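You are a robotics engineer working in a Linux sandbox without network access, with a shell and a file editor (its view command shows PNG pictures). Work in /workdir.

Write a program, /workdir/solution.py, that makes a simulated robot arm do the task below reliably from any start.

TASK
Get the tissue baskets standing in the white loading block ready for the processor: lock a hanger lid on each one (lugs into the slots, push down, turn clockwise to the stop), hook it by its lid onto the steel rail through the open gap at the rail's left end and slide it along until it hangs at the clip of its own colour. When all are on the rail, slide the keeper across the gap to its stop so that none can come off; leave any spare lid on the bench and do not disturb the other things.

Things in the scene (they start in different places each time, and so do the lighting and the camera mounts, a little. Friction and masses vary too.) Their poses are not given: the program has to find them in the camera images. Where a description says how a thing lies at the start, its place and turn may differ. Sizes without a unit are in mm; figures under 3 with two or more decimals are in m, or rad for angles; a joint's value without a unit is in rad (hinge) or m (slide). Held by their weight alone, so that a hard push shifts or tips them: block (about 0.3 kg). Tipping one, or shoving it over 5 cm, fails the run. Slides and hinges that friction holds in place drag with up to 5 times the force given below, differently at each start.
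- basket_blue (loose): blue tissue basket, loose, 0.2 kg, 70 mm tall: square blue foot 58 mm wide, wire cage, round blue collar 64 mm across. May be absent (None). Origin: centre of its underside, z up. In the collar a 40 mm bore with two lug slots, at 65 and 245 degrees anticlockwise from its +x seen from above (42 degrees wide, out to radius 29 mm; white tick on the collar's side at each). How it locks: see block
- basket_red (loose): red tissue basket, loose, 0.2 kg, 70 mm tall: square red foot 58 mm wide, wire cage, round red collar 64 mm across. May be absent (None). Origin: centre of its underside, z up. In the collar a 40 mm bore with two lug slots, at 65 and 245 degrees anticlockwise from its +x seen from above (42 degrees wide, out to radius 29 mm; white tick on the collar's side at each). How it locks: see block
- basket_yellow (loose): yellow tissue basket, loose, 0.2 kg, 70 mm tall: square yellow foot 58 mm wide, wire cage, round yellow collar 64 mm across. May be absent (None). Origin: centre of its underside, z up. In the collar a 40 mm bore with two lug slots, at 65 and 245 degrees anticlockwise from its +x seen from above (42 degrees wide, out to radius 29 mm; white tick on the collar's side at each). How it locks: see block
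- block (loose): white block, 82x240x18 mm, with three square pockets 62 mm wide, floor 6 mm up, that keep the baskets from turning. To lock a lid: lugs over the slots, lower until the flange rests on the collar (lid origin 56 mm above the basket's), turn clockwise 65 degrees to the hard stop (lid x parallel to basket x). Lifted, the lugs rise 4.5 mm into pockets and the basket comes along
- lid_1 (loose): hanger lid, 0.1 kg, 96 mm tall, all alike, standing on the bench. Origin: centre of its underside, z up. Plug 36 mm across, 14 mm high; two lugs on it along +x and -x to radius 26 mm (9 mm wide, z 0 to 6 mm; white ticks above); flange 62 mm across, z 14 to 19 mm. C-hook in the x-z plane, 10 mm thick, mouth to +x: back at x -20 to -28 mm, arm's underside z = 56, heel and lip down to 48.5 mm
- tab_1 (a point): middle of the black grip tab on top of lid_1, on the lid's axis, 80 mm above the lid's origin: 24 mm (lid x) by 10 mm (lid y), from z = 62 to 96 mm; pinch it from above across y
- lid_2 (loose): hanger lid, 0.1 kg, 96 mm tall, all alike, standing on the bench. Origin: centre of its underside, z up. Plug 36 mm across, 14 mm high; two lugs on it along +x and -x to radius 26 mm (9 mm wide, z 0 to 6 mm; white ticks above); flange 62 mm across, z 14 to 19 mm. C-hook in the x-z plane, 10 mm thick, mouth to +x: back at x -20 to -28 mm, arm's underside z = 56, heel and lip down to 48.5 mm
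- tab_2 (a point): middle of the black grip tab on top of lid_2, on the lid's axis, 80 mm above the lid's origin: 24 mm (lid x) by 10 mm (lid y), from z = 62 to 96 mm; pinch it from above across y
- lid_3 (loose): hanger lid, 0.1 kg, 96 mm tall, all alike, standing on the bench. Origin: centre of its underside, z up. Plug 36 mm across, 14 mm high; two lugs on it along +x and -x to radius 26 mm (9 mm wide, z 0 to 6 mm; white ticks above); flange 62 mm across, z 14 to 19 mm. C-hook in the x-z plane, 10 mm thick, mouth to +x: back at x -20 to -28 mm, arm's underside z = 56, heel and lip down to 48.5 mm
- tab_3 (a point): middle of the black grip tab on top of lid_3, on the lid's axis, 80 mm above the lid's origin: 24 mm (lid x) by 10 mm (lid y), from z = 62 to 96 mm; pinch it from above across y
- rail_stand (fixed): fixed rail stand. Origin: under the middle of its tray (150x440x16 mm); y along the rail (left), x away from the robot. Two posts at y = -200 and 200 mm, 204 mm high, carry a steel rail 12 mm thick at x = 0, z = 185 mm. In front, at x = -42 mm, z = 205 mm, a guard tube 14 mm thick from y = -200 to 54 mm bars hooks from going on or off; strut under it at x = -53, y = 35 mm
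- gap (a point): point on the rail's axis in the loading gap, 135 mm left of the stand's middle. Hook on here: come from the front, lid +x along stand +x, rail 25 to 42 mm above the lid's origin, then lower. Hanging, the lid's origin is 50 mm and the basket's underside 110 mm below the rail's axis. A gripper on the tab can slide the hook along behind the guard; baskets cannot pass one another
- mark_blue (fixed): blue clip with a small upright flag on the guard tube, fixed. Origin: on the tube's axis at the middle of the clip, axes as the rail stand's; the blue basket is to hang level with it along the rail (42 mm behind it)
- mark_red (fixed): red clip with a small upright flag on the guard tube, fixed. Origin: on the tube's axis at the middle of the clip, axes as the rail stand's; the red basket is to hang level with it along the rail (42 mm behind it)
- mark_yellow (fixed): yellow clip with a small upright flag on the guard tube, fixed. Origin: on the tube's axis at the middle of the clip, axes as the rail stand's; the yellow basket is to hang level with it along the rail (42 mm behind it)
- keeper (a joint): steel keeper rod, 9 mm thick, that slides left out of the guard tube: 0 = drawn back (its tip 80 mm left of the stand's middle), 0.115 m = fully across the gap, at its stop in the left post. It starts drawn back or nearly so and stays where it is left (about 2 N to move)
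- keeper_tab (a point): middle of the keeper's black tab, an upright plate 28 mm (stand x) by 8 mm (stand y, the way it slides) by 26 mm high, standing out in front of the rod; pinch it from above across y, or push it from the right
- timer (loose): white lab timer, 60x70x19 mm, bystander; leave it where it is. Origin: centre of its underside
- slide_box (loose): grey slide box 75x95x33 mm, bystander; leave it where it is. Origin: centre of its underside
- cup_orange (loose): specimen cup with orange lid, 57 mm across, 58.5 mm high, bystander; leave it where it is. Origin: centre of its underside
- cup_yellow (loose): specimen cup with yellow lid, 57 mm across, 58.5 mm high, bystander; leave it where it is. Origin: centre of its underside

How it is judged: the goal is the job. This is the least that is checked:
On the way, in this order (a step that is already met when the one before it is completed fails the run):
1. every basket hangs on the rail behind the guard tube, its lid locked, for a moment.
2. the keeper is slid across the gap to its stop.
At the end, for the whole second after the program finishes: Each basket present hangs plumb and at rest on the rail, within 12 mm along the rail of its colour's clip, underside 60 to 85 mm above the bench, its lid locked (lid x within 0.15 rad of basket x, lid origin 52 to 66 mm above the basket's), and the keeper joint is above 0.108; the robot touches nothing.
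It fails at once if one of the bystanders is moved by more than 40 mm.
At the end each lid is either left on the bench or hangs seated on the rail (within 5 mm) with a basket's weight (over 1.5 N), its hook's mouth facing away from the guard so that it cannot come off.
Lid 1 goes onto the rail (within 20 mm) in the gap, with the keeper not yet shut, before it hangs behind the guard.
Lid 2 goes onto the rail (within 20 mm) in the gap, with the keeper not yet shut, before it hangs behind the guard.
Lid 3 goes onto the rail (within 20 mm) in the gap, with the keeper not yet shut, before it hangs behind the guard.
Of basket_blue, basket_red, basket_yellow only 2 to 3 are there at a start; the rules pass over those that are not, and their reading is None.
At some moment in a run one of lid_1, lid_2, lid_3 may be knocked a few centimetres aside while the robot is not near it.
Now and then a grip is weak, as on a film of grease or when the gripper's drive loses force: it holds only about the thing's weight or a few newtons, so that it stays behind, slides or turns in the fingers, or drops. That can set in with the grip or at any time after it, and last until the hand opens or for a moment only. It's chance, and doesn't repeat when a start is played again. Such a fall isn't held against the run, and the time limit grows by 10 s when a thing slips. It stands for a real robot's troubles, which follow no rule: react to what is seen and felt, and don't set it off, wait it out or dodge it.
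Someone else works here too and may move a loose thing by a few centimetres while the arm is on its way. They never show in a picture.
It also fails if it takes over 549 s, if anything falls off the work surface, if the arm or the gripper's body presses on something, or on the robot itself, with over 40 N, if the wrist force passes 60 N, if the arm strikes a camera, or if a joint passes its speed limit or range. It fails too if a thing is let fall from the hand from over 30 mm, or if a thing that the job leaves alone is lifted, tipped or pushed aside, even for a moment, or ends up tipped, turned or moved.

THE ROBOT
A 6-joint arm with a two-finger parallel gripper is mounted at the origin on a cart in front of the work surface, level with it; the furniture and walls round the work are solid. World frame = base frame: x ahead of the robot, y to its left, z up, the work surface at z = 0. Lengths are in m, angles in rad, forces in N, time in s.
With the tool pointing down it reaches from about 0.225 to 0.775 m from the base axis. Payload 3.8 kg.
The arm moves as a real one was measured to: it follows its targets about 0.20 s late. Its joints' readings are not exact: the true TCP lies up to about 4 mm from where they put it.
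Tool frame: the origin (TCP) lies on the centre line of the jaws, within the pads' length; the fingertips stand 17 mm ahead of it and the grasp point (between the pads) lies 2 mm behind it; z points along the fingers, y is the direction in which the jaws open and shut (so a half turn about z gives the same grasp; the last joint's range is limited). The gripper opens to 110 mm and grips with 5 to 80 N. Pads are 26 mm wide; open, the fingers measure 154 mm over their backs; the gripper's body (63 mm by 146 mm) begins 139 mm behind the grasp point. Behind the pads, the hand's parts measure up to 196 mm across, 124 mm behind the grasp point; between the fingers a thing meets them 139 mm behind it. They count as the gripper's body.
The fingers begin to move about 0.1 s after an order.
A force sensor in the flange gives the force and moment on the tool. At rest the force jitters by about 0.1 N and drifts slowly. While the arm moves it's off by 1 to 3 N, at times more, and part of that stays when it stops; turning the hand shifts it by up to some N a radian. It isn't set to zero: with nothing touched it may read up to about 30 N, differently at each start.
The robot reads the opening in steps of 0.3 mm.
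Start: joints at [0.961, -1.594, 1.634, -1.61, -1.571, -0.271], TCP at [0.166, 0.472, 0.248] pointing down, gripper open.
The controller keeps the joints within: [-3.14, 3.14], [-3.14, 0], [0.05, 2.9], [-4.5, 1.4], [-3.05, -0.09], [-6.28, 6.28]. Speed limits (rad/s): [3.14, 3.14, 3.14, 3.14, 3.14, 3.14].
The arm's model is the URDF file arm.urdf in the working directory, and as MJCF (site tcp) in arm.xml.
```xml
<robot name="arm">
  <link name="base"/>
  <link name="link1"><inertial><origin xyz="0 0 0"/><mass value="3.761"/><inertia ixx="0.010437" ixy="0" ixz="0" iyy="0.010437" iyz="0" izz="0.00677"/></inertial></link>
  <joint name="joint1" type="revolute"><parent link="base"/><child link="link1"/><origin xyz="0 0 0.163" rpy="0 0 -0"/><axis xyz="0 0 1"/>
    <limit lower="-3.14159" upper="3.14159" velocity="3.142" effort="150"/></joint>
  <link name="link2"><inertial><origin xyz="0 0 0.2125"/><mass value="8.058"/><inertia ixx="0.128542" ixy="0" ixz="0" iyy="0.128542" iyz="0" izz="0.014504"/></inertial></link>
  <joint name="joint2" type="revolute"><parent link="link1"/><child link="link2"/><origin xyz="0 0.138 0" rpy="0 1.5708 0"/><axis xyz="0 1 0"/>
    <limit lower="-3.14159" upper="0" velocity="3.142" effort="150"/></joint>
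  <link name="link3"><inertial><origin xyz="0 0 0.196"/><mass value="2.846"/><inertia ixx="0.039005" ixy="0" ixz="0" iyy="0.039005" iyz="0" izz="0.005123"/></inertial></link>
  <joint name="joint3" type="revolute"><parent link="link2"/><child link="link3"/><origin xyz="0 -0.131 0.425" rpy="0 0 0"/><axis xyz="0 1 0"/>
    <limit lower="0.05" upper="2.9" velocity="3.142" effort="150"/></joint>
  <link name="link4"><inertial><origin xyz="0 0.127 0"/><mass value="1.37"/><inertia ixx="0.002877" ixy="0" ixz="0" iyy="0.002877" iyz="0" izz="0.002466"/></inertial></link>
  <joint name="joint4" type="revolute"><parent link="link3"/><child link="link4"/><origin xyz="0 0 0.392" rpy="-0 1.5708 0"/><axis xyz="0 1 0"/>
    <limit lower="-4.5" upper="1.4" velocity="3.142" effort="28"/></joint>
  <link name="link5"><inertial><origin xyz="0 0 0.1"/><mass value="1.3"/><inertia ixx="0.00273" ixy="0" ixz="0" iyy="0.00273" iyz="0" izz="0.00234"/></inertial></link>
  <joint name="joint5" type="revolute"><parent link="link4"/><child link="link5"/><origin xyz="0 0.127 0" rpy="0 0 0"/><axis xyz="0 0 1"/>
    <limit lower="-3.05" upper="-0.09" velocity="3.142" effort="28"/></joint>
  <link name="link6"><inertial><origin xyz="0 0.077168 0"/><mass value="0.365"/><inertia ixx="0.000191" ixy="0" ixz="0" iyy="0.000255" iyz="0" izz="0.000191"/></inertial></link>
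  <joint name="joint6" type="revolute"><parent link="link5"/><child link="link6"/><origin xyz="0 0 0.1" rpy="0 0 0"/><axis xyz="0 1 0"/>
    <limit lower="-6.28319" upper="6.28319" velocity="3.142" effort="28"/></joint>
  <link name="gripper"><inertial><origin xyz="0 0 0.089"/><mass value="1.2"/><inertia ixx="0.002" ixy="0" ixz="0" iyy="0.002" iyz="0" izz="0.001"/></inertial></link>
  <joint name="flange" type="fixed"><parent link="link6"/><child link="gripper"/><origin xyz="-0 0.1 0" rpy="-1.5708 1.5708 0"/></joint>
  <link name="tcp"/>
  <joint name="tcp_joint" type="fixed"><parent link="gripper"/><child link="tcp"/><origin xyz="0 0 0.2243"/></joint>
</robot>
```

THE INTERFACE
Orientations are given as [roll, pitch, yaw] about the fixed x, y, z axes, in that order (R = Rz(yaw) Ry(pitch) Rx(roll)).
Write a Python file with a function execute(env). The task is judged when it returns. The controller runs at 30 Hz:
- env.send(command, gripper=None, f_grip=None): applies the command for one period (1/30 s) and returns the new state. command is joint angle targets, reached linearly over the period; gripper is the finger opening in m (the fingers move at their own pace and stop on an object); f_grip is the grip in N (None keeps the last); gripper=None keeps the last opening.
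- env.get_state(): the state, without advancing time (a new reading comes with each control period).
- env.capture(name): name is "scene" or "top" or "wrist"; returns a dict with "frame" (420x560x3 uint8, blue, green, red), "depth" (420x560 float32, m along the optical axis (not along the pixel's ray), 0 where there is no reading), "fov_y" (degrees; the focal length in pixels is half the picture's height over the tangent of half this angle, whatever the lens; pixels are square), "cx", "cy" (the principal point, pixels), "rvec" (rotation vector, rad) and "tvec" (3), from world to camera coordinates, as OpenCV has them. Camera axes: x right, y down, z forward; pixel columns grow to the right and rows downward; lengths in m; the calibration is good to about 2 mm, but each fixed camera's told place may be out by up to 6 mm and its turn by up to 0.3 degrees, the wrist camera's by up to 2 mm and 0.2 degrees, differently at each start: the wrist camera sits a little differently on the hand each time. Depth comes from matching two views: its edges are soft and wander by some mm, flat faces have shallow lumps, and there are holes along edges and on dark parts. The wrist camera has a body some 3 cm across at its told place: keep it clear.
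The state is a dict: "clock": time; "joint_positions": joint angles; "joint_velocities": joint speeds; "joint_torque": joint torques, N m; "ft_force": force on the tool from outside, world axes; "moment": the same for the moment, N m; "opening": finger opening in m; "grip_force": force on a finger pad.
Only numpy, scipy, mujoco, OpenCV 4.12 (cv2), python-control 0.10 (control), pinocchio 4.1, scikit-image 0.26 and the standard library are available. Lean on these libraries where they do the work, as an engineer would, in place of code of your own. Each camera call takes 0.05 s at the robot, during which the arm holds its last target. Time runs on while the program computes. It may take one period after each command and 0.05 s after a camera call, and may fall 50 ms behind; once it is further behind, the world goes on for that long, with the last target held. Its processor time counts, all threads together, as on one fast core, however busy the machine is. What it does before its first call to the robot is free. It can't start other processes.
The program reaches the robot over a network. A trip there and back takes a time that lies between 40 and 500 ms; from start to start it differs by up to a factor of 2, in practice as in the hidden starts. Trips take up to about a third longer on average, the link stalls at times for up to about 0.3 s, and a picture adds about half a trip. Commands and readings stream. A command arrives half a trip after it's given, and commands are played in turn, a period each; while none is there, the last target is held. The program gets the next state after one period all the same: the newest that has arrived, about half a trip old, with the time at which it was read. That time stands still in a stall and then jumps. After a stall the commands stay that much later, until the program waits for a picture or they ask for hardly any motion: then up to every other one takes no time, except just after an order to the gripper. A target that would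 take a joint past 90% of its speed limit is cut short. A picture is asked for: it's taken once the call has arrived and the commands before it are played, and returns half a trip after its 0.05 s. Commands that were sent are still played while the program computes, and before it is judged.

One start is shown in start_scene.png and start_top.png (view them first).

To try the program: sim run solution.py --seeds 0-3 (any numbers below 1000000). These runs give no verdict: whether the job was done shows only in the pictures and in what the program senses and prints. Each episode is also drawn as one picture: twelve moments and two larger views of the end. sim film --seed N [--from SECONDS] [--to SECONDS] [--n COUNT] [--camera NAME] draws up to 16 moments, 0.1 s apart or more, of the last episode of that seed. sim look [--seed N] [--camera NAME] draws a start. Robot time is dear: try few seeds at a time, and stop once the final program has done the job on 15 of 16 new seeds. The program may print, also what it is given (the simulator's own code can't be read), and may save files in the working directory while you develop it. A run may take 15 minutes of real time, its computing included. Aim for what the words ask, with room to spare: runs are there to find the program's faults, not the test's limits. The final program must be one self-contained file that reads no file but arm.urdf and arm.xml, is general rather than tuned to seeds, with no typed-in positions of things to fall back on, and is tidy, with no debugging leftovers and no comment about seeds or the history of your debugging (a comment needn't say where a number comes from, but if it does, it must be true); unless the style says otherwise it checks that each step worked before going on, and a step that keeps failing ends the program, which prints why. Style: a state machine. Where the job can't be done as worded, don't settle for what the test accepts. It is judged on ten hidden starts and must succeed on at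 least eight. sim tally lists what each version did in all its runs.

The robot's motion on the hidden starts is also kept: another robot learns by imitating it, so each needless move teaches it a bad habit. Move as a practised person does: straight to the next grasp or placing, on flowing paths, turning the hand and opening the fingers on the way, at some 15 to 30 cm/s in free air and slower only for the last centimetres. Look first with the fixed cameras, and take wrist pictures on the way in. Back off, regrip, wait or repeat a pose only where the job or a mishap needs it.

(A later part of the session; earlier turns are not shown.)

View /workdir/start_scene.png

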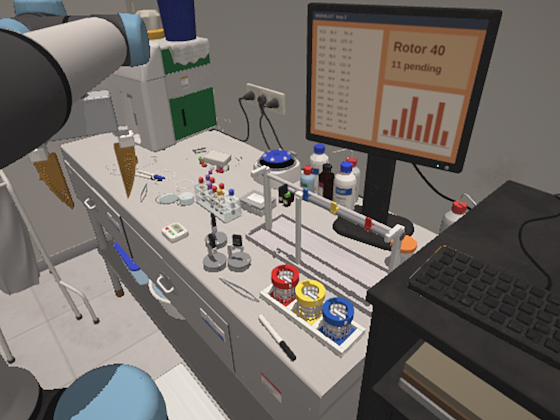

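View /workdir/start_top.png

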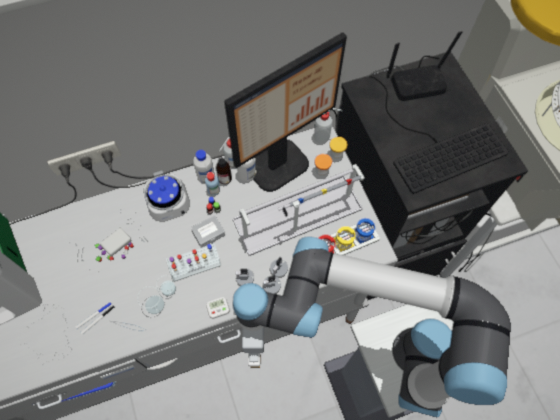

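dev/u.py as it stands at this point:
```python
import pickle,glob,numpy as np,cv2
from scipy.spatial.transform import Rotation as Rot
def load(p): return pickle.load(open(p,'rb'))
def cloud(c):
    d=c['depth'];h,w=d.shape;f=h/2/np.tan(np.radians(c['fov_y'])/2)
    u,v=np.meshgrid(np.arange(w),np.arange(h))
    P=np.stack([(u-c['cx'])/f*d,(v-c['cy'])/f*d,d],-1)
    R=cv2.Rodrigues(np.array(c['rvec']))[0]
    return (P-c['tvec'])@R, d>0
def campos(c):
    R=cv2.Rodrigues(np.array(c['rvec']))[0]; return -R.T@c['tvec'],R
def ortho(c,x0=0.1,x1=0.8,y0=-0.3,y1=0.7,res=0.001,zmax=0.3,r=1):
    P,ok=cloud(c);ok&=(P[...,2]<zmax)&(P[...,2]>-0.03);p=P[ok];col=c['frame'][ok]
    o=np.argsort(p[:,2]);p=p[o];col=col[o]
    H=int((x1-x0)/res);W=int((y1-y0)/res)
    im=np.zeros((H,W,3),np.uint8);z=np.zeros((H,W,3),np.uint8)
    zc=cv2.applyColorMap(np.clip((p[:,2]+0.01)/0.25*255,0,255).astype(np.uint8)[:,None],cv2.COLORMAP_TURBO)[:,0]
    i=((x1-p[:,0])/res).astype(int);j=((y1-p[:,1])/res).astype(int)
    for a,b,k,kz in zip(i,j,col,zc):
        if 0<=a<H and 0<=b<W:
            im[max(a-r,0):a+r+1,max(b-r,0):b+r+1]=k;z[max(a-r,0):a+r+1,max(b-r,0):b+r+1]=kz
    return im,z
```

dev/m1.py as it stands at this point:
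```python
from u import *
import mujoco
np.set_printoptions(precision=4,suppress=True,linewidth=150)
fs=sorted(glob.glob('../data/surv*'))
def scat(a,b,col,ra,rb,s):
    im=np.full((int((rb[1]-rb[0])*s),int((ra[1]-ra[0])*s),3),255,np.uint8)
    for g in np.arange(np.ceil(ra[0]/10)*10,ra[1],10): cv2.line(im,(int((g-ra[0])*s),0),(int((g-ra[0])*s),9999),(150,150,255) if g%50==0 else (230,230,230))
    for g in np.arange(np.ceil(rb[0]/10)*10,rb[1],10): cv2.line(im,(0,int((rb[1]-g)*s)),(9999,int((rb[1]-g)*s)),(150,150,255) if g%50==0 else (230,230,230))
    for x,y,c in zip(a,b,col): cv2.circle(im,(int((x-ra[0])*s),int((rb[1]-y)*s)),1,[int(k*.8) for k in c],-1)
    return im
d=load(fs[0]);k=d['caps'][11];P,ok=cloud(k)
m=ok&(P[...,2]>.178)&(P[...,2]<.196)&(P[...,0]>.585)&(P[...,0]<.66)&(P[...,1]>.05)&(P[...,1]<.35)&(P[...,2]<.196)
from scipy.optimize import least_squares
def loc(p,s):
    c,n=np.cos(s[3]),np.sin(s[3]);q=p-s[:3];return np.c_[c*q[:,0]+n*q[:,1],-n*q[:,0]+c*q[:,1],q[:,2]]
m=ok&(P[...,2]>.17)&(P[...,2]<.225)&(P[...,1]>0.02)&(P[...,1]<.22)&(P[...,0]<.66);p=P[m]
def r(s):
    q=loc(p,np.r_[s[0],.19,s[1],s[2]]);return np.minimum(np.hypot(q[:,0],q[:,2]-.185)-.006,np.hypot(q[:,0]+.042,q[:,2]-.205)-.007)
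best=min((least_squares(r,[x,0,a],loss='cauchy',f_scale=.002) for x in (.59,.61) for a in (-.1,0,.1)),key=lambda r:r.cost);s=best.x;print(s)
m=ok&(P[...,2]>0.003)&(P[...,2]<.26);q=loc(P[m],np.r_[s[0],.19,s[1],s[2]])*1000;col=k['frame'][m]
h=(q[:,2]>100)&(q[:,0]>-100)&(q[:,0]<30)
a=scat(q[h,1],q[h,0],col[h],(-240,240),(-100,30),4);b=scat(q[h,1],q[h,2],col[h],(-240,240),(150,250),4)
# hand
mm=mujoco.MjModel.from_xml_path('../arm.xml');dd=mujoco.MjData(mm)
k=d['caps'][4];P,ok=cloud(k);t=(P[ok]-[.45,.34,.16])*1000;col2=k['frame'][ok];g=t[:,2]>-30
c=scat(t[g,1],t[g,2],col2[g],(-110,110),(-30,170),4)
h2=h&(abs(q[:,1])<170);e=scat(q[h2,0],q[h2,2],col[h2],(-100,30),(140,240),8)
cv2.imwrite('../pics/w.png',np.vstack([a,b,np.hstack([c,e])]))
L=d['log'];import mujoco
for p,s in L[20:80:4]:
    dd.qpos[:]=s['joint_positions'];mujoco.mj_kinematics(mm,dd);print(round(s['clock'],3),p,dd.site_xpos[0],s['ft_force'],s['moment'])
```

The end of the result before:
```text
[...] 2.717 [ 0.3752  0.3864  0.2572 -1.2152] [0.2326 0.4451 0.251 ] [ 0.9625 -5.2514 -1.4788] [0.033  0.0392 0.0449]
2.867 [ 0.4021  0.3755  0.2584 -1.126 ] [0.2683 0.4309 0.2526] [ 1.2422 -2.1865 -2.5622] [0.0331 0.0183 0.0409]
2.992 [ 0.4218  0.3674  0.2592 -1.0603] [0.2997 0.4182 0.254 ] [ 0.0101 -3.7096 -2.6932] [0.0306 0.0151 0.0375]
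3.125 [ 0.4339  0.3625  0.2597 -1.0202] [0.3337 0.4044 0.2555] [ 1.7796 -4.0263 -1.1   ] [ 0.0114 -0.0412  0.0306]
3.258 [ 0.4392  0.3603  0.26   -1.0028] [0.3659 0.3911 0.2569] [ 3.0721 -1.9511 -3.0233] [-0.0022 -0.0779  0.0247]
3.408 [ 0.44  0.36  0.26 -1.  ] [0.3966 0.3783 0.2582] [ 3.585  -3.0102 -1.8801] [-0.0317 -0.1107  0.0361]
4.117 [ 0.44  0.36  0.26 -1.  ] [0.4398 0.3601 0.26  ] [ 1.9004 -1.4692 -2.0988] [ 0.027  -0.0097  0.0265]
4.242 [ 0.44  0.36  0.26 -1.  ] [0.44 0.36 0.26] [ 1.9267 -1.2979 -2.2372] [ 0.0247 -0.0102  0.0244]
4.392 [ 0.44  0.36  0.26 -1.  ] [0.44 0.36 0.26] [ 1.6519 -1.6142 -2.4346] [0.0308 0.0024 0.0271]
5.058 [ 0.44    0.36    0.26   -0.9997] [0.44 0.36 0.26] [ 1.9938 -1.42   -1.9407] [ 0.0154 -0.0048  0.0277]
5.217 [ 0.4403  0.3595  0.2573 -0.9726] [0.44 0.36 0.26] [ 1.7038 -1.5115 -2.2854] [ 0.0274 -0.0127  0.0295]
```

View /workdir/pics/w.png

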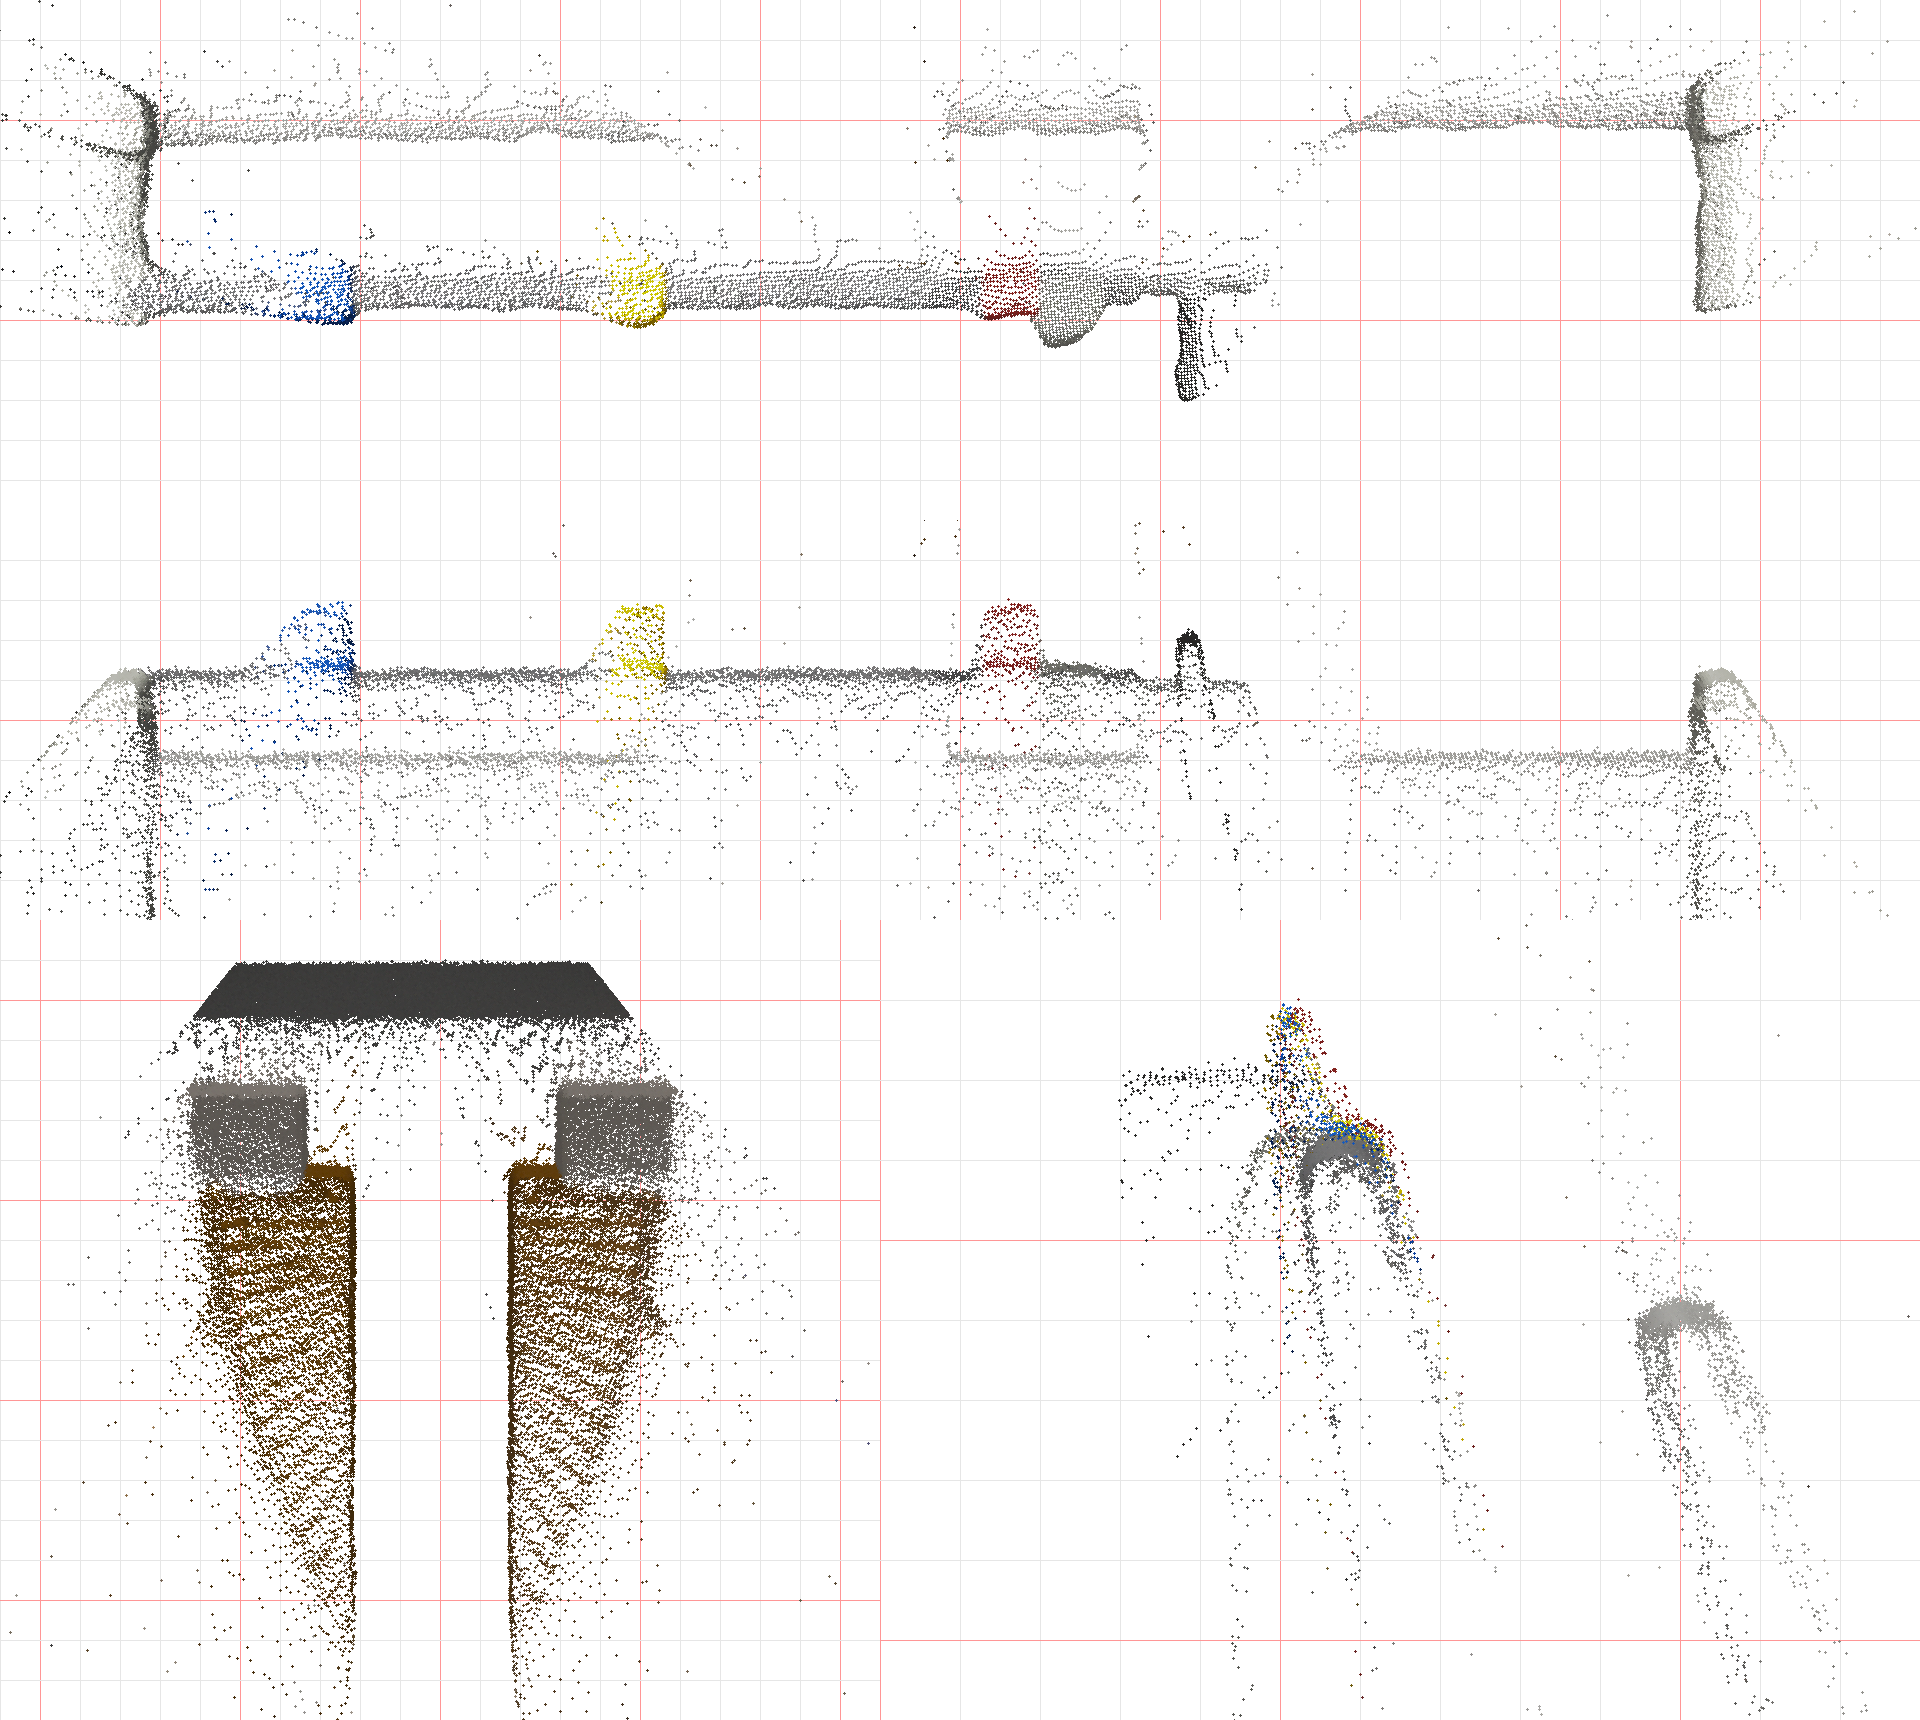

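```bash
cd /workdir/dev; cat > percep.py <<'E'
import itertools

import cv2
import mujoco
import numpy as np
from scipy import ndimage
from scipy.optimize import least_squares
from scipy.spatial.transform import Rotation

cv2.setNumThreads(1)

# ------------------------------------------------------------------ geometry
# A pose is the array (x, y, z, yaw). The hand points down; its yaw is that of tool x.

COLOURS = ("red", "yellow", "blue")
FLANGE_R, FLANGE_TOP = 0.031, 0.019
TAB_TOP = 0.096
COLLAR_R, BORE_R, SLOT_R = 0.032, 0.020, 0.029
COLLAR_TOP = 0.076                  # above the bench, standing in the block
SEAT_DEPTH = 0.014                  # seated lid's origin below the collar's top
SLOT_ANGLE, SLOT_HALF = np.radians(65), np.radians(21)
RAIL_Z, RAIL_R = 0.185, 0.006
GUARD_X, GUARD_Z, GUARD_R = -0.042, 0.205, 0.007
GAP_Y = 0.135
HANG_Z = RAIL_Z - 0.050             # hanging lid's origin
KEEPER_X, KEEPER_TOP = -0.056, 0.220
KEEPER_OPEN_Y, KEEPER_TRAVEL = 0.065, 0.115


def wrap(angle, period=2 * np.pi):
    return (angle + period / 2) % period - period / 2


def rot_z(yaw):
    c, s = np.cos(yaw), np.sin(yaw)
    return np.array([[c, -s, 0.0], [s, c, 0.0], [0.0, 0.0, 1.0]])


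def to_world(pose, points):
    return np.asarray(points) @ rot_z(pose[3]).T + pose[:3]


def to_local(pose, points):
    return (np.asarray(points) - pose[:3]) @ rot_z(pose[3])


def offset(pose, x=0.0, y=0.0, z=0.0, yaw=0.0):
    """The pose moved along its own axes."""
    return np.r_[to_world(pose, [x, y, z]), pose[3] + yaw]


def apart(a, b):
    return np.hypot(a[0] - b[0], a[1] - b[1])


def arc(radius, angles):
    """Points on a circle about the origin, and their outward normals."""
    normals = np.c_[np.cos(angles), np.sin(angles), np.zeros(len(angles))]
    return radius * normals, normals


# ---------------------------------------------------------------- perception

class View:
    """One RGB-D picture with its world points."""

    def __init__(self, shot):
        self.frame, depth = shot["frame"], shot["depth"]
        rows, cols = depth.shape
        self.focal = rows / 2 / np.tan(np.radians(shot["fov_y"]) / 2)
        self.principal = np.array([shot["cx"], shot["cy"]])
        self.rot = cv2.Rodrigues(np.asarray(shot["rvec"], float))[0]
        self.eye = -self.rot.T @ np.asarray(shot["tvec"], float)
        self.depth = np.where(depth > 0, depth, np.nan).astype(np.float32)
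        u = ((np.arange(cols) - shot["cx"]) / self.focal).astype(np.float32)
        v = ((np.arange(rows) - shot["cy"]) / self.focal).astype(np.float32)
        local = cv2.merge([u * self.depth, v[:, None] * self.depth, self.depth])
        self.points = cv2.transform(local, np.c_[self.rot.T, self.eye])
        self.hsv = cv2.cvtColor(self.frame, cv2.COLOR_BGR2HSV)
        sparse = self.points[::4, ::4, 2]
        on_bench = np.abs(sparse) < 0.014
        self.bench, self.light = 0.0, 150.0
        if on_bench.sum() > 100:
            levels = sparse[on_bench]
            counts, edges = np.histogram(levels, 28, (-0.014, 0.014))
            peak = edges[np.convolve(counts, np.ones(3), "same").argmax()]
            self.bench = float(np.median(levels[np.abs(levels - peak) < 0.004]))
            self.light = float(np.percentile(self.hsv[::4, ::4, 2][on_bench], 80))
        self.height = self.points[..., 2] - np.float32(self.bench)

    def project(self, points):
        """Pixel coordinates and depths of world points."""
        local = (np.asarray(points) - self.eye) @ self.rot.T
        return self.focal * local[..., :2] / local[..., 2:] + self.principal, local[..., 2]

    def on_plane(self, pixels, z):
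        """Where the pixels' rays meet the horizontal plane at z."""
        xy = (np.asarray(pixels, float) - self.principal) / self.focal
        rays = np.concatenate([xy, np.ones_like(xy[..., :1])], -1) @ self.rot
        return self.eye + rays * (z - self.eye[2]) / rays[..., 2:]

    def sample(self, image, points, smooth=False):
        """The image's values at world points; NaN outside the picture."""
        pixels = self.project(points)[0].astype(np.float32)
        flat = pixels.reshape(-1, pixels.shape[-2], 2)
        values = cv2.remap(image.astype(np.float32, copy=False), flat, None,
                           cv2.INTER_LINEAR if smooth else cv2.INTER_NEAREST,
                           borderValue=(np.nan,) * 4)
        return values.reshape(pixels.shape[:-1] + image.shape[2:])

    def coloured(self, colour):
        low, high = {"red": (172, 7), "yellow": (20, 36), "blue": (100, 120)}[colour]
        hue, saturation, value = cv2.split(self.hsv)
        in_band = (hue >= low) & (hue <= high) if low < high else (hue >= low) | (hue <= high)
        return in_band & (saturation > 110) & (value > 40)

    def black(self):
        return self.hsv[..., 2] < 0.3 * self.light


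def blobs(mask, least, most=np.inf):
    """(rows, columns) of each connected patch of a fitting area."""
    count, labels, stats, _ = cv2.connectedComponentsWithStats(mask.astype(np.uint8))
    for label in range(1, count):
        left, top, width, height, area = stats[label]
        if least <= area <= most:
            rows, cols = np.nonzero(labels[top:top + height, left:left + width] == label)
            yield rows + top, cols + left


def plane_grid(centre, z, half, step):
    """A square of world points on a horizontal plane; rows run along x."""
    ticks = np.arange(-round(half / step), round(half / step) + 1) * step
    x, y = np.meshgrid(centre[0] + ticks, centre[1] + ticks, indexing="ij")
    return np.dstack([x, y, np.full_like(x, z)])


def best_match(evidence, template, grid):
    """Grid point at which the template correlates best with the evidence, and the score."""
    score = cv2.matchTemplate(np.nan_to_num(evidence).astype(np.float32),
                              template.astype(np.float32), cv2.TM_CCORR)
    row, col = np.unravel_index(score.argmax(), score.shape)
    margin = len(template) // 2
    return grid[row + margin, col + margin], score.max() / template[template > 0].sum()


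def fit_edges(view, pose, points, normals, turn):
    """Refine a flat outline's pose on the picture's colour edges.

    Returns the pose and the share of the outline that was found."""
    image = view.frame.astype(np.float32)
    pose, found = pose.copy(), 0.0
    for reach in (0.003, 0.0015):
        steps = np.arange(-reach - 0.0005, reach + 0.0006, 0.00025)
        probes = to_world(pose, points[:, None] + steps[:, None] * normals[:, None])
        profile = np.nan_to_num(view.sample(image, probes, smooth=True))
        contrast = np.linalg.norm(profile[:, 4:] - profile[:, :-4], axis=-1)
        peak = contrast.argmax(1)
        near = np.abs(np.arange(contrast.shape[1]) - peak[:, None]) <= 2
        weight = near * contrast ** 2 + 1e-9
        shift = (weight * steps[2:-2]).sum(1) / weight.sum(1)
        good = (contrast.max(1) > 10) & (peak > 0) & (peak < contrast.shape[1] - 1)
        if good.sum() < 10:
            return pose, 0.0
        lever = np.cross(points, normals)[:, 2] / 0.025 * turn
        design = np.c_[normals[:, :2], lever][good]
        fit = least_squares(lambda p: np.r_[design @ p - shift[good], 0.1 * p], np.zeros(3),
                            lambda p: np.r_[design, 0.1 * np.eye(3)], loss="cauchy", f_scale=0.0004)
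        pose = offset(pose, fit.x[0], fit.x[1], yaw=fit.x[2] / 0.025)
        found = np.sum(np.abs(fit.fun[:-3]) < 0.0007) / len(points)
    return pose, found


def unhidden(view, pose, points, normals):
    """The part of an outline that nothing nearer to the camera covers."""
    clear = np.ones(len(points), bool)
    for side in (-0.003, 0.003):
        probes = to_world(pose, points + side * normals)
        clear &= ~(view.sample(view.points[..., 2], probes) > pose[2] + 0.012)
        clear &= np.isfinite(view.sample(view.hsv[..., 2], probes))
    return points[clear], normals[clear]


# The stand: bars along y as (x, z, radius, from y, to y), boxes as (centre, half size).
STAND_BARS = ((0.0, RAIL_Z, RAIL_R, -0.2, 0.2), (GUARD_X, GUARD_Z, GUARD_R, -0.2, 0.054))
STAND_BOXES = (((0.0, 0.2, 0.102), (0.008, 0.007, 0.102)),
               ((0.0, -0.2, 0.102), (0.008, 0.007, 0.102)),
               ((-0.023, 0.2, 0.205), (0.028, 0.007, 0.007)),
               ((-0.023, -0.2, 0.205), (0.028, 0.007, 0.007)),
               ((-0.053, 0.035, 0.105), (0.006, 0.007, 0.105)))


def box_distance(points, centre, half):
    excess = np.abs(points - centre) - half
    return np.linalg.norm(np.maximum(excess, 0), axis=-1) + np.minimum(excess.max(-1), 0)


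def stand_distance(points):
    """Signed distance to the stand's bars and posts, for points in its frame."""
    x, y, z = points.T
    parts = [np.hypot(np.hypot(x - bx, z - bz), y - np.clip(y, y0, y1)) - radius
             for bx, bz, radius, y0, y1 in STAND_BARS]
    return np.min(parts + [box_distance(points, *box) for box in STAND_BOXES], axis=0)


def fit_stand(view, guess, reach, spread, noise):
    """Fit the stand to the depth points near a guess that is good to about `spread`.

    Returns the pose and the share of those points that lie on it."""
    level = (view.height > 0.11) & (view.height < 0.216) & (view.hsv[..., 1] < 80)
    points = view.points[level].astype(float)
    local = to_local(guess, points)
    points = points[(np.abs(local[:, 0] + 0.03) < 0.06) & (np.abs(local[:, 1]) < 0.24)]
    points = points[::len(points) // 3000 + 1]
    points = points[stand_distance(to_local(guess, points)) < reach]
    points = points[::len(points) // 700 + 1]
    if len(points) < 100:
        return guess, 0.0

    def residuals(pose):
        return np.r_[stand_distance(to_local(pose, points)) / noise, (pose - guess) / spread]

    fit = least_squares(residuals, guess, loss="cauchy", x_scale=[1, 1, 1, 5], xtol=1e-5, max_nfev=25)
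    return fit.x, np.mean(np.abs(fit.fun[:-4]) < 2)


def find_clips(view):
    """World positions of the three clips: a row of small coloured things at the guard's height."""
    options = []
    for colour in COLOURS:
        spots = []
        for rows, cols in blobs(view.coloured(colour), 15, 250):
            heights = view.height[rows, cols]
            if np.mean(np.abs(heights - GUARD_Z) < 0.03) > 0.25:
                spots.append(view.on_plane([cols.mean(), rows.mean()], view.bench + GUARD_Z + 0.007))
        options.append(spots)
    best, best_bend = None, 0.012
    for triple in itertools.product(*options):
        right, middle, left = sorted(triple, key=lambda p: p[1])
        along = (left - right) / np.linalg.norm(left - right)
        bend = np.linalg.norm(np.cross(middle - right, along))
        gaps = apart(right, middle), apart(middle, left)
        if bend < best_bend and min(gaps) > 0.05 and sum(gaps) < 0.26:
            best, best_bend = dict(zip(COLOURS, triple)), bend
    return best


def find_stand(view):
    """The stand's pose and each clip's place along it, from a fixed camera."""
    clips = find_clips(view)
    if clips is None:
        return None
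    right, _, left = sorted(clips.values(), key=lambda p: p[1])
    yaw = np.arctan2(right[0] - left[0], left[1] - right[1])
    at_clip = offset(np.r_[left[:2], view.bench, yaw], x=-GUARD_X + 0.002)
    points = view.points[(view.height > 0.06) & (view.height < 0.17)]
    points = points[np.linalg.norm(points[:, :2] - at_clip[:2], axis=1) < 0.35]
    guesses = [offset(at_clip, y=y) for y in np.arange(-0.05, 0.08, 0.005)]
    guess = max(guesses, key=lambda g: np.sum(np.abs(stand_distance(to_local(g, points))) < 0.006))
    stand, support = fit_stand(view, guess, 0.015, np.array([0.005, 0.01, 0.003, 0.02]), 0.003)
    if support < 0.4:
        return None
    return stand, {colour: to_local(stand, spot)[1] for colour, spot in clips.items()}


def find_basket(view, colour, near, reach):
    """Rough position of the basket's collar top within `reach` of a place, or None."""
    step, z = 0.002, view.bench + COLLAR_TOP
    grid = plane_grid(near, z, reach + 0.04, step)
    face = view.coloured(colour) & ~(np.abs(view.height - COLLAR_TOP) > 0.016)
    radius = np.linalg.norm(plane_grid((0, 0), 0, 0.04, step), axis=-1)
    ring = 1.0 * ((radius > BORE_R) & (radius < COLLAR_R)) - (radius < 0.014) - 0.3 * (radius > 0.036)
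    spot, score = best_match(view.sample(face, grid), ring, grid)
    return spot if score > 0.35 else None


def collar_outline():
    """Edges of the collar's top face about its centre: points and normals."""
    parts = [arc(COLLAR_R, np.radians(np.arange(0, 360, 5)))]
    for slot in (SLOT_ANGLE, SLOT_ANGLE + np.pi):
        parts.append(arc(BORE_R, slot + np.radians(np.arange(28, 153, 6))))
        for angle in (slot - SLOT_HALF, slot + SLOT_HALF):
            radial, tangent = rot_z(angle).T[:2]
            radii = np.linspace(BORE_R + 0.0015, SLOT_R - 0.0015, 8)
            parts.append((radii[:, None] * radial, np.tile(tangent, (len(radii), 1))))
    return np.vstack([p for p, _ in parts]), np.vstack([n for _, n in parts])


def measure_basket(view, colour, near, facing):
    """Pose of the collar's top from a close picture; of its two yaws, the one nearer `facing`."""
    spot = find_basket(view, colour, near, 0.07)
    if spot is None:
        return None
    heights = view.sample(view.points[..., 2], spot + arc(0.026, np.arange(0, 6.28, 0.05))[0])
    heights = heights[np.abs(heights - spot[2]) < 0.006]
    if len(heights) < 30:
        return None
    z, step = float(np.median(heights)), 0.001
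    grid = plane_grid(spot, z, 0.039, step)
    rise = view.sample(view.points[..., 2], grid) - z
    evidence = 1.0 * (np.abs(rise) < 0.003) - 1.0 * (rise < -0.005)
    x, y, _ = plane_grid((0, 0), 0, 0.035, step).transpose(2, 0, 1)
    radius, bearing = np.hypot(x, y), np.arctan2(y, x)
    matches = []
    for yaw in facing + np.radians(np.arange(-90, 90, 4)):
        slot = (np.abs(wrap(bearing - yaw - SLOT_ANGLE, np.pi)) < SLOT_HALF) & (radius < SLOT_R)
        face = (radius > BORE_R) & (radius < COLLAR_R) & ~slot
        centre, score = best_match(evidence, np.where(face, 1.0, -1.0 * (radius < 0.035)), grid)
        matches.append((score, np.r_[centre, yaw]))
    pose = max(matches, key=lambda match: match[0])[1]
    outline = collar_outline()
    points, normals = unhidden(view, pose, *outline)
    if len(points) < 0.5 * len(outline[0]):
        return None
    pose, found = fit_edges(view, pose, points, normals, turn=True)
    return pose if found > 0.4 else None


def find_lids(view, stand):
    """Rough positions of the lids that stand in front of the stand: black tabs over round flanges."""
    local = to_local(stand, view.points.reshape(-1, 3)[::1]) if False else None
    lids = []
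    tabs = view.black() & ~(np.abs(view.height - 0.075) > 0.04)
    area = (view.focal / np.linalg.norm(view.eye - stand[:3])) ** 2
    radius = np.linalg.norm(plane_grid((0, 0), 0, 0.044, 0.002), axis=-1)
    disc = 1.0 * (radius < FLANGE_R) - 1.0 * ((radius > FLANGE_R + 0.005) & (radius < 0.044))
    for rows, cols in blobs(tabs, 8e-5 * area):
        if np.mean(np.isfinite(view.height[rows, cols])) < 0.05:
            continue
        tab = view.on_plane([cols.mean(), rows.mean()], view.bench + 0.083)
        x, y, _ = to_local(stand, tab)
        if not (-0.35 < x < -0.07 and abs(y) < 0.45):
            continue
        grid = plane_grid(tab, view.bench + FLANGE_TOP, 0.058, 0.002)
        height = view.sample(view.height, grid)
        evidence = 1.0 * (np.abs(height - FLANGE_TOP) < 0.008) - 1.0 * (height < 0.008)
        spot, score = best_match(evidence, disc, grid)
        if score > 0.55 and all(apart(spot, other) > 0.04 for other in lids):
            lids.append(np.r_[spot[:2], view.bench])
    return lids


def measure_lid(view, spot):
    """Pose of the standing lid at `spot` from a wrist picture, or None."""
    points = view.points[(view.height > 0.045) & (view.height < 0.105)]
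    points = points[np.linalg.norm(points[:, :2] - spot[:2], axis=1) < 0.034]
    rim = view.sample(view.points[..., 2], spot + arc(0.024, np.arange(0, 6.28, 0.05))[0] + [0, 0, FLANGE_TOP])
    rim = rim[np.abs(rim - spot[2] - FLANGE_TOP) < 0.005]
    if len(points) < 80 or len(rim) < 30:
        return None
    flange = np.r_[spot[:2], np.median(rim), 0.0]
    outline = unhidden(view, flange, *arc(FLANGE_R, np.radians(np.arange(0, 360, 4))))
    if len(outline[0]) < 30:
        return None
    flange, found = fit_edges(view, flange, *outline, turn=False)
    points = points[::len(points) // 300 + 1].astype(float)

    def residuals(p):
        return lid_distance(to_local(np.r_[p[:2], flange[2] - FLANGE_TOP, p[2]], points))

    turns = np.radians(np.arange(0, 360, 12))
    yaw = min(turns, key=lambda a: np.minimum(np.abs(residuals(np.r_[flange[:2], a])), 0.004).sum())
    fit = least_squares(residuals, np.r_[flange[:2], yaw], loss="cauchy", f_scale=0.0015,
                        x_scale=[1, 1, 50], xtol=1e-4, max_nfev=15)
    if np.mean(np.abs(fit.fun) < 0.003) < 0.55 or apart(fit.x, flange) > 0.006:
        return None
    return np.r_[flange[:2], flange[2] - FLANGE_TOP, wrap(fit.x[2])]


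def lid_distance(points):
    """Signed distance to the lid's tab and hook, for points in its frame."""
    boxes = (((0.0, 0.0, 0.079), (0.012, 0.005, 0.017)),
             ((-0.008, 0.0, 0.060), (0.020, 0.005, 0.004)),
             ((-0.024, 0.0, 0.040), (0.004, 0.005, 0.022)))
    return np.min([box_distance(points, *box) for box in boxes], axis=0)
E
cat > t1.py <<'E'
from u import load,glob
from percep import *
import time
np.set_printoptions(precision=4,suppress=True,linewidth=170)
for f in sorted(glob.glob('../data/st*'))+sorted(glob.glob('../data/surv*')):
    d=load(f);print(f)
    for n in ('scene','top'):
        t=time.time();v=View(d[n]);r=find_stand(v);t1=time.time()-t
        print(' ',n,round(v.bench,4),r and (r[0],{k:round(float(x),4) for k,x in r[1].items()}),round(t1,3))
        if n=='scene': st=r[0]
        t=time.time();print('    B',[find_basket(v,c,to_world(st,[-.2,-.05,0]),.2) for c in COLOURS],round(time.time()-t,3))
        t=time.time();print('    L',[(l[:2],to_local(st,l)[:2]) for l in find_lids(v,st)],round(time.time()-t,3))
E
OMP_NUM_THREADS=1 python t1.py
```

```text
../data/start_0_1000.pkl
  scene -0.0009 (array([ 0.6074,  0.1935, -0.0044, -0.0868]), {'red': 0.0169, 'yellow': -0.1534, 'blue': -0.0681}) 0.447
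    B [None, array([0.4418, 0.087 , 0.0751]), array([0.4458, 0.161 , 0.0751])] 0.061
    L [(array([0.4884, 0.442 ]), array([-0.1401,  0.2372])), (array([0.4894, 0.2995]), array([-0.1267,  0.0953])), (array([0.4166, 0.3383]), array([-0.2027,  0.1277]))] 0.039
  top 0.0082 None 0.031
    B [None, array([0.4478, 0.091 , 0.0842]), None] 0.043
    L [(array([0.4995, 0.2888]), array([-0.1158,  0.0856])), (array([0.488 , 0.4294]), array([-0.1394,  0.2247])), (array([0.4276, 0.3339]), array([-0.1913,  0.1243]))] 0.03
../data/start_1_996.pkl
  scene -0.0017 (array([ 0.6167,  0.1852, -0.0042,  0.0629]), {'red': 0.0214, 'yellow': -0.0728, 'blue': -0.1531}) 0.423
    B [array([0.4722, 0.0187, 0.0743]), array([0.4642, 0.0927, 0.0743]), array([0.4522, 0.1627, 0.0743])] 0.046
    L [(array([0.4543, 0.3914]), array([-0.1491,  0.2161])), (array([0.3472, 0.4343]), array([-0.2533,  0.2656])), (array([0.4631, 0.2938]), array([-0.1465,  0.1181]))] 0.036
  top 0.0093 None 0.024
    B [None, None, None] 0.045
    L [(array([0.4496, 0.2982]), array([-0.1596,  0.1234])), (array([0.4386, 0.4031]), array([-0.1641,  0.2288]))] 0.027
../data/start_2_997.pkl
  scene -0.0036 (array([ 0.6005,  0.1533, -0.0041, -0.002 ]), {'red': -0.072, 'yellow': -0.1526, 'blue': 0.0188}) 0.314
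    B [None, array([0.4584, 0.0017, 0.0724]), array([0.4584, 0.1517, 0.0724])] 0.042
    L [(array([0.4468, 0.4477]), array([-0.1543,  0.2941])), (array([0.4178, 0.3303]), array([-0.1831,  0.1766])), (array([0.4315, 0.2606]), array([-0.1691,  0.1069]))] 0.04
  top 0.003 None 0.023
    B [None, array([ 0.4584, -0.0023,  0.079 ]), array([0.4584, 0.1497, 0.079 ])] 0.043
    L [] 0.017
../data/start_3_993.pkl
  scene 0.0073 (array([ 0.6127,  0.1474,  0.0011, -0.1114]), {'red': -0.1505, 'yellow': 0.007, 'blue': -0.0662}) 0.45
    B [array([0.3964, 0.13  , 0.0833]), array([0.4124, 0.058 , 0.0833]), None] 0.043
    L [(array([0.3797, 0.2566]), array([-0.2437,  0.0826]))] 0.021
  top 0.0054 (array([ 0.6231,  0.1502, -0.0118, -0.0958]), {'red': -0.1488, 'yellow': 0.0093, 'blue': -0.064}) 0.205
    B [None, None, None] 0.05
    L [(array([0.4549, 0.4083]), array([-0.1858,  0.2417]))] 0.025
../data/start_4_1030.pkl
  scene 0.0016 (array([ 0.6219,  0.1795, -0.0014, -0.0557]), {'red': -0.1546, 'yellow': 0.0205, 'blue': -0.0637}) 0.36
    B [array([0.4334, 0.1687, 0.0776]), array([0.4374, 0.0207, 0.0776]), array([0.4374, 0.0967, 0.0776])] 0.051
    L [(array([0.4845, 0.4231]), array([-0.1507,  0.2356])), (array([0.371 , 0.3814]), array([-0.2617,  0.1876])), (array([0.4189, 0.3262]), array([-0.2109,  0.1352]))] 0.042
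  top 0.0021 None 0.025
    B [None, None, array([0.4334, 0.1007, 0.0781])] 0.05
    L [(array([0.4809, 0.4183]), array([-0.154 ,  0.2306])), (array([0.4238, 0.3242]), array([-0.2058,  0.1334]))] 0.031
../data/start_5_1027.pkl
  scene 0.0036 (array([ 0.6186,  0.1656, -0.0009, -0.0949]), {'red': 0.0154, 'yellow': -0.0704, 'blue': -0.156}) 0.371
    B [array([ 0.4207, -0.0113,  0.0796]), array([0.4187, 0.0627, 0.0796]), array([0.4187, 0.1387, 0.0796])] 0.05
    L [(array([0.4484, 0.4342]), array([-0.1949,  0.2513])), (array([0.3785, 0.4188]), array([-0.2629,  0.2293])), (array([0.3646, 0.2816]), array([-0.2638,  0.0914]))] 0.043
  top -0.0038 None 0.027
    B [array([ 0.4187, -0.0073,  0.0722]), None, None] 0.053
    L [(array([0.4517, 0.4345]), array([-0.1916,  0.2519]))] 0.031
../data/surv_0_1127.pkl
  scene -0.0017 (array([ 0.6167,  0.1852, -0.0042,  0.0629]), {'red': 0.0214, 'yellow': -0.0728, 'blue': -0.1531}) 0.442
    B [array([0.4722, 0.0187, 0.0743]), array([0.4642, 0.0927, 0.0743]), array([0.4522, 0.1627, 0.0743])] 0.044
    L [(array([0.4543, 0.3914]), array([-0.1491,  0.2161])), (array([0.3472, 0.4343]), array([-0.2533,  0.2656])), (array([0.4631, 0.2938]), array([-0.1465,  0.1181]))] 0.038
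  top 0.0093 None 0.031
    B [None, None, None] 0.047
    L [(array([0.4496, 0.2982]), array([-0.1596,  0.1234])), (array([0.4386, 0.4031]), array([-0.1641,  0.2288]))] 0.03
../data/surv_1_1125.pkl
  scene 0.0073 (array([ 0.6127,  0.1474,  0.0011, -0.1114]), {'red': -0.1505, 'yellow': 0.007, 'blue': -0.0662}) 0.459
    B [array([0.3964, 0.13  , 0.0833]), array([0.4124, 0.058 , 0.0833]), None] 0.059
    L [(array([0.3797, 0.2566]), array([-0.2437,  0.0826]))] 0.024
  top 0.0054 (array([ 0.6231,  0.1502, -0.0118, -0.0958]), {'red': -0.1488, 'yellow': 0.0093, 'blue': -0.064}) 0.237
    B [None, None, None] 0.053
    L [(array([0.4549, 0.4083]), array([-0.1858,  0.2417]))] 0.033
../data/surv_2_1130.pkl
  scene -0.0009 (array([ 0.6074,  0.1935, -0.0044, -0.0868]), {'red': 0.0169, 'yellow': -0.1534, 'blue': -0.0681}) 0.458
    B [None, array([0.4418, 0.087 , 0.0751]), array([0.4458, 0.161 , 0.0751])] 0.072
    L [(array([0.4884, 0.442 ]), array([-0.1401,  0.2372])), (array([0.4894, 0.2995]), array([-0.1267,  0.0953])), (array([0.4166, 0.3383]), array([-0.2027,  0.1277]))] 0.041
  top 0.0082 None 0.027
    B [None, array([0.4478, 0.091 , 0.0842]), None] 0.05
    L [(array([0.4995, 0.2888]), array([-0.1158,  0.0856])), (array([0.488 , 0.4294]), array([-0.1394,  0.2247])), (array([0.4276, 0.3339]), array([-0.1913,  0.1243]))] 0.033
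```

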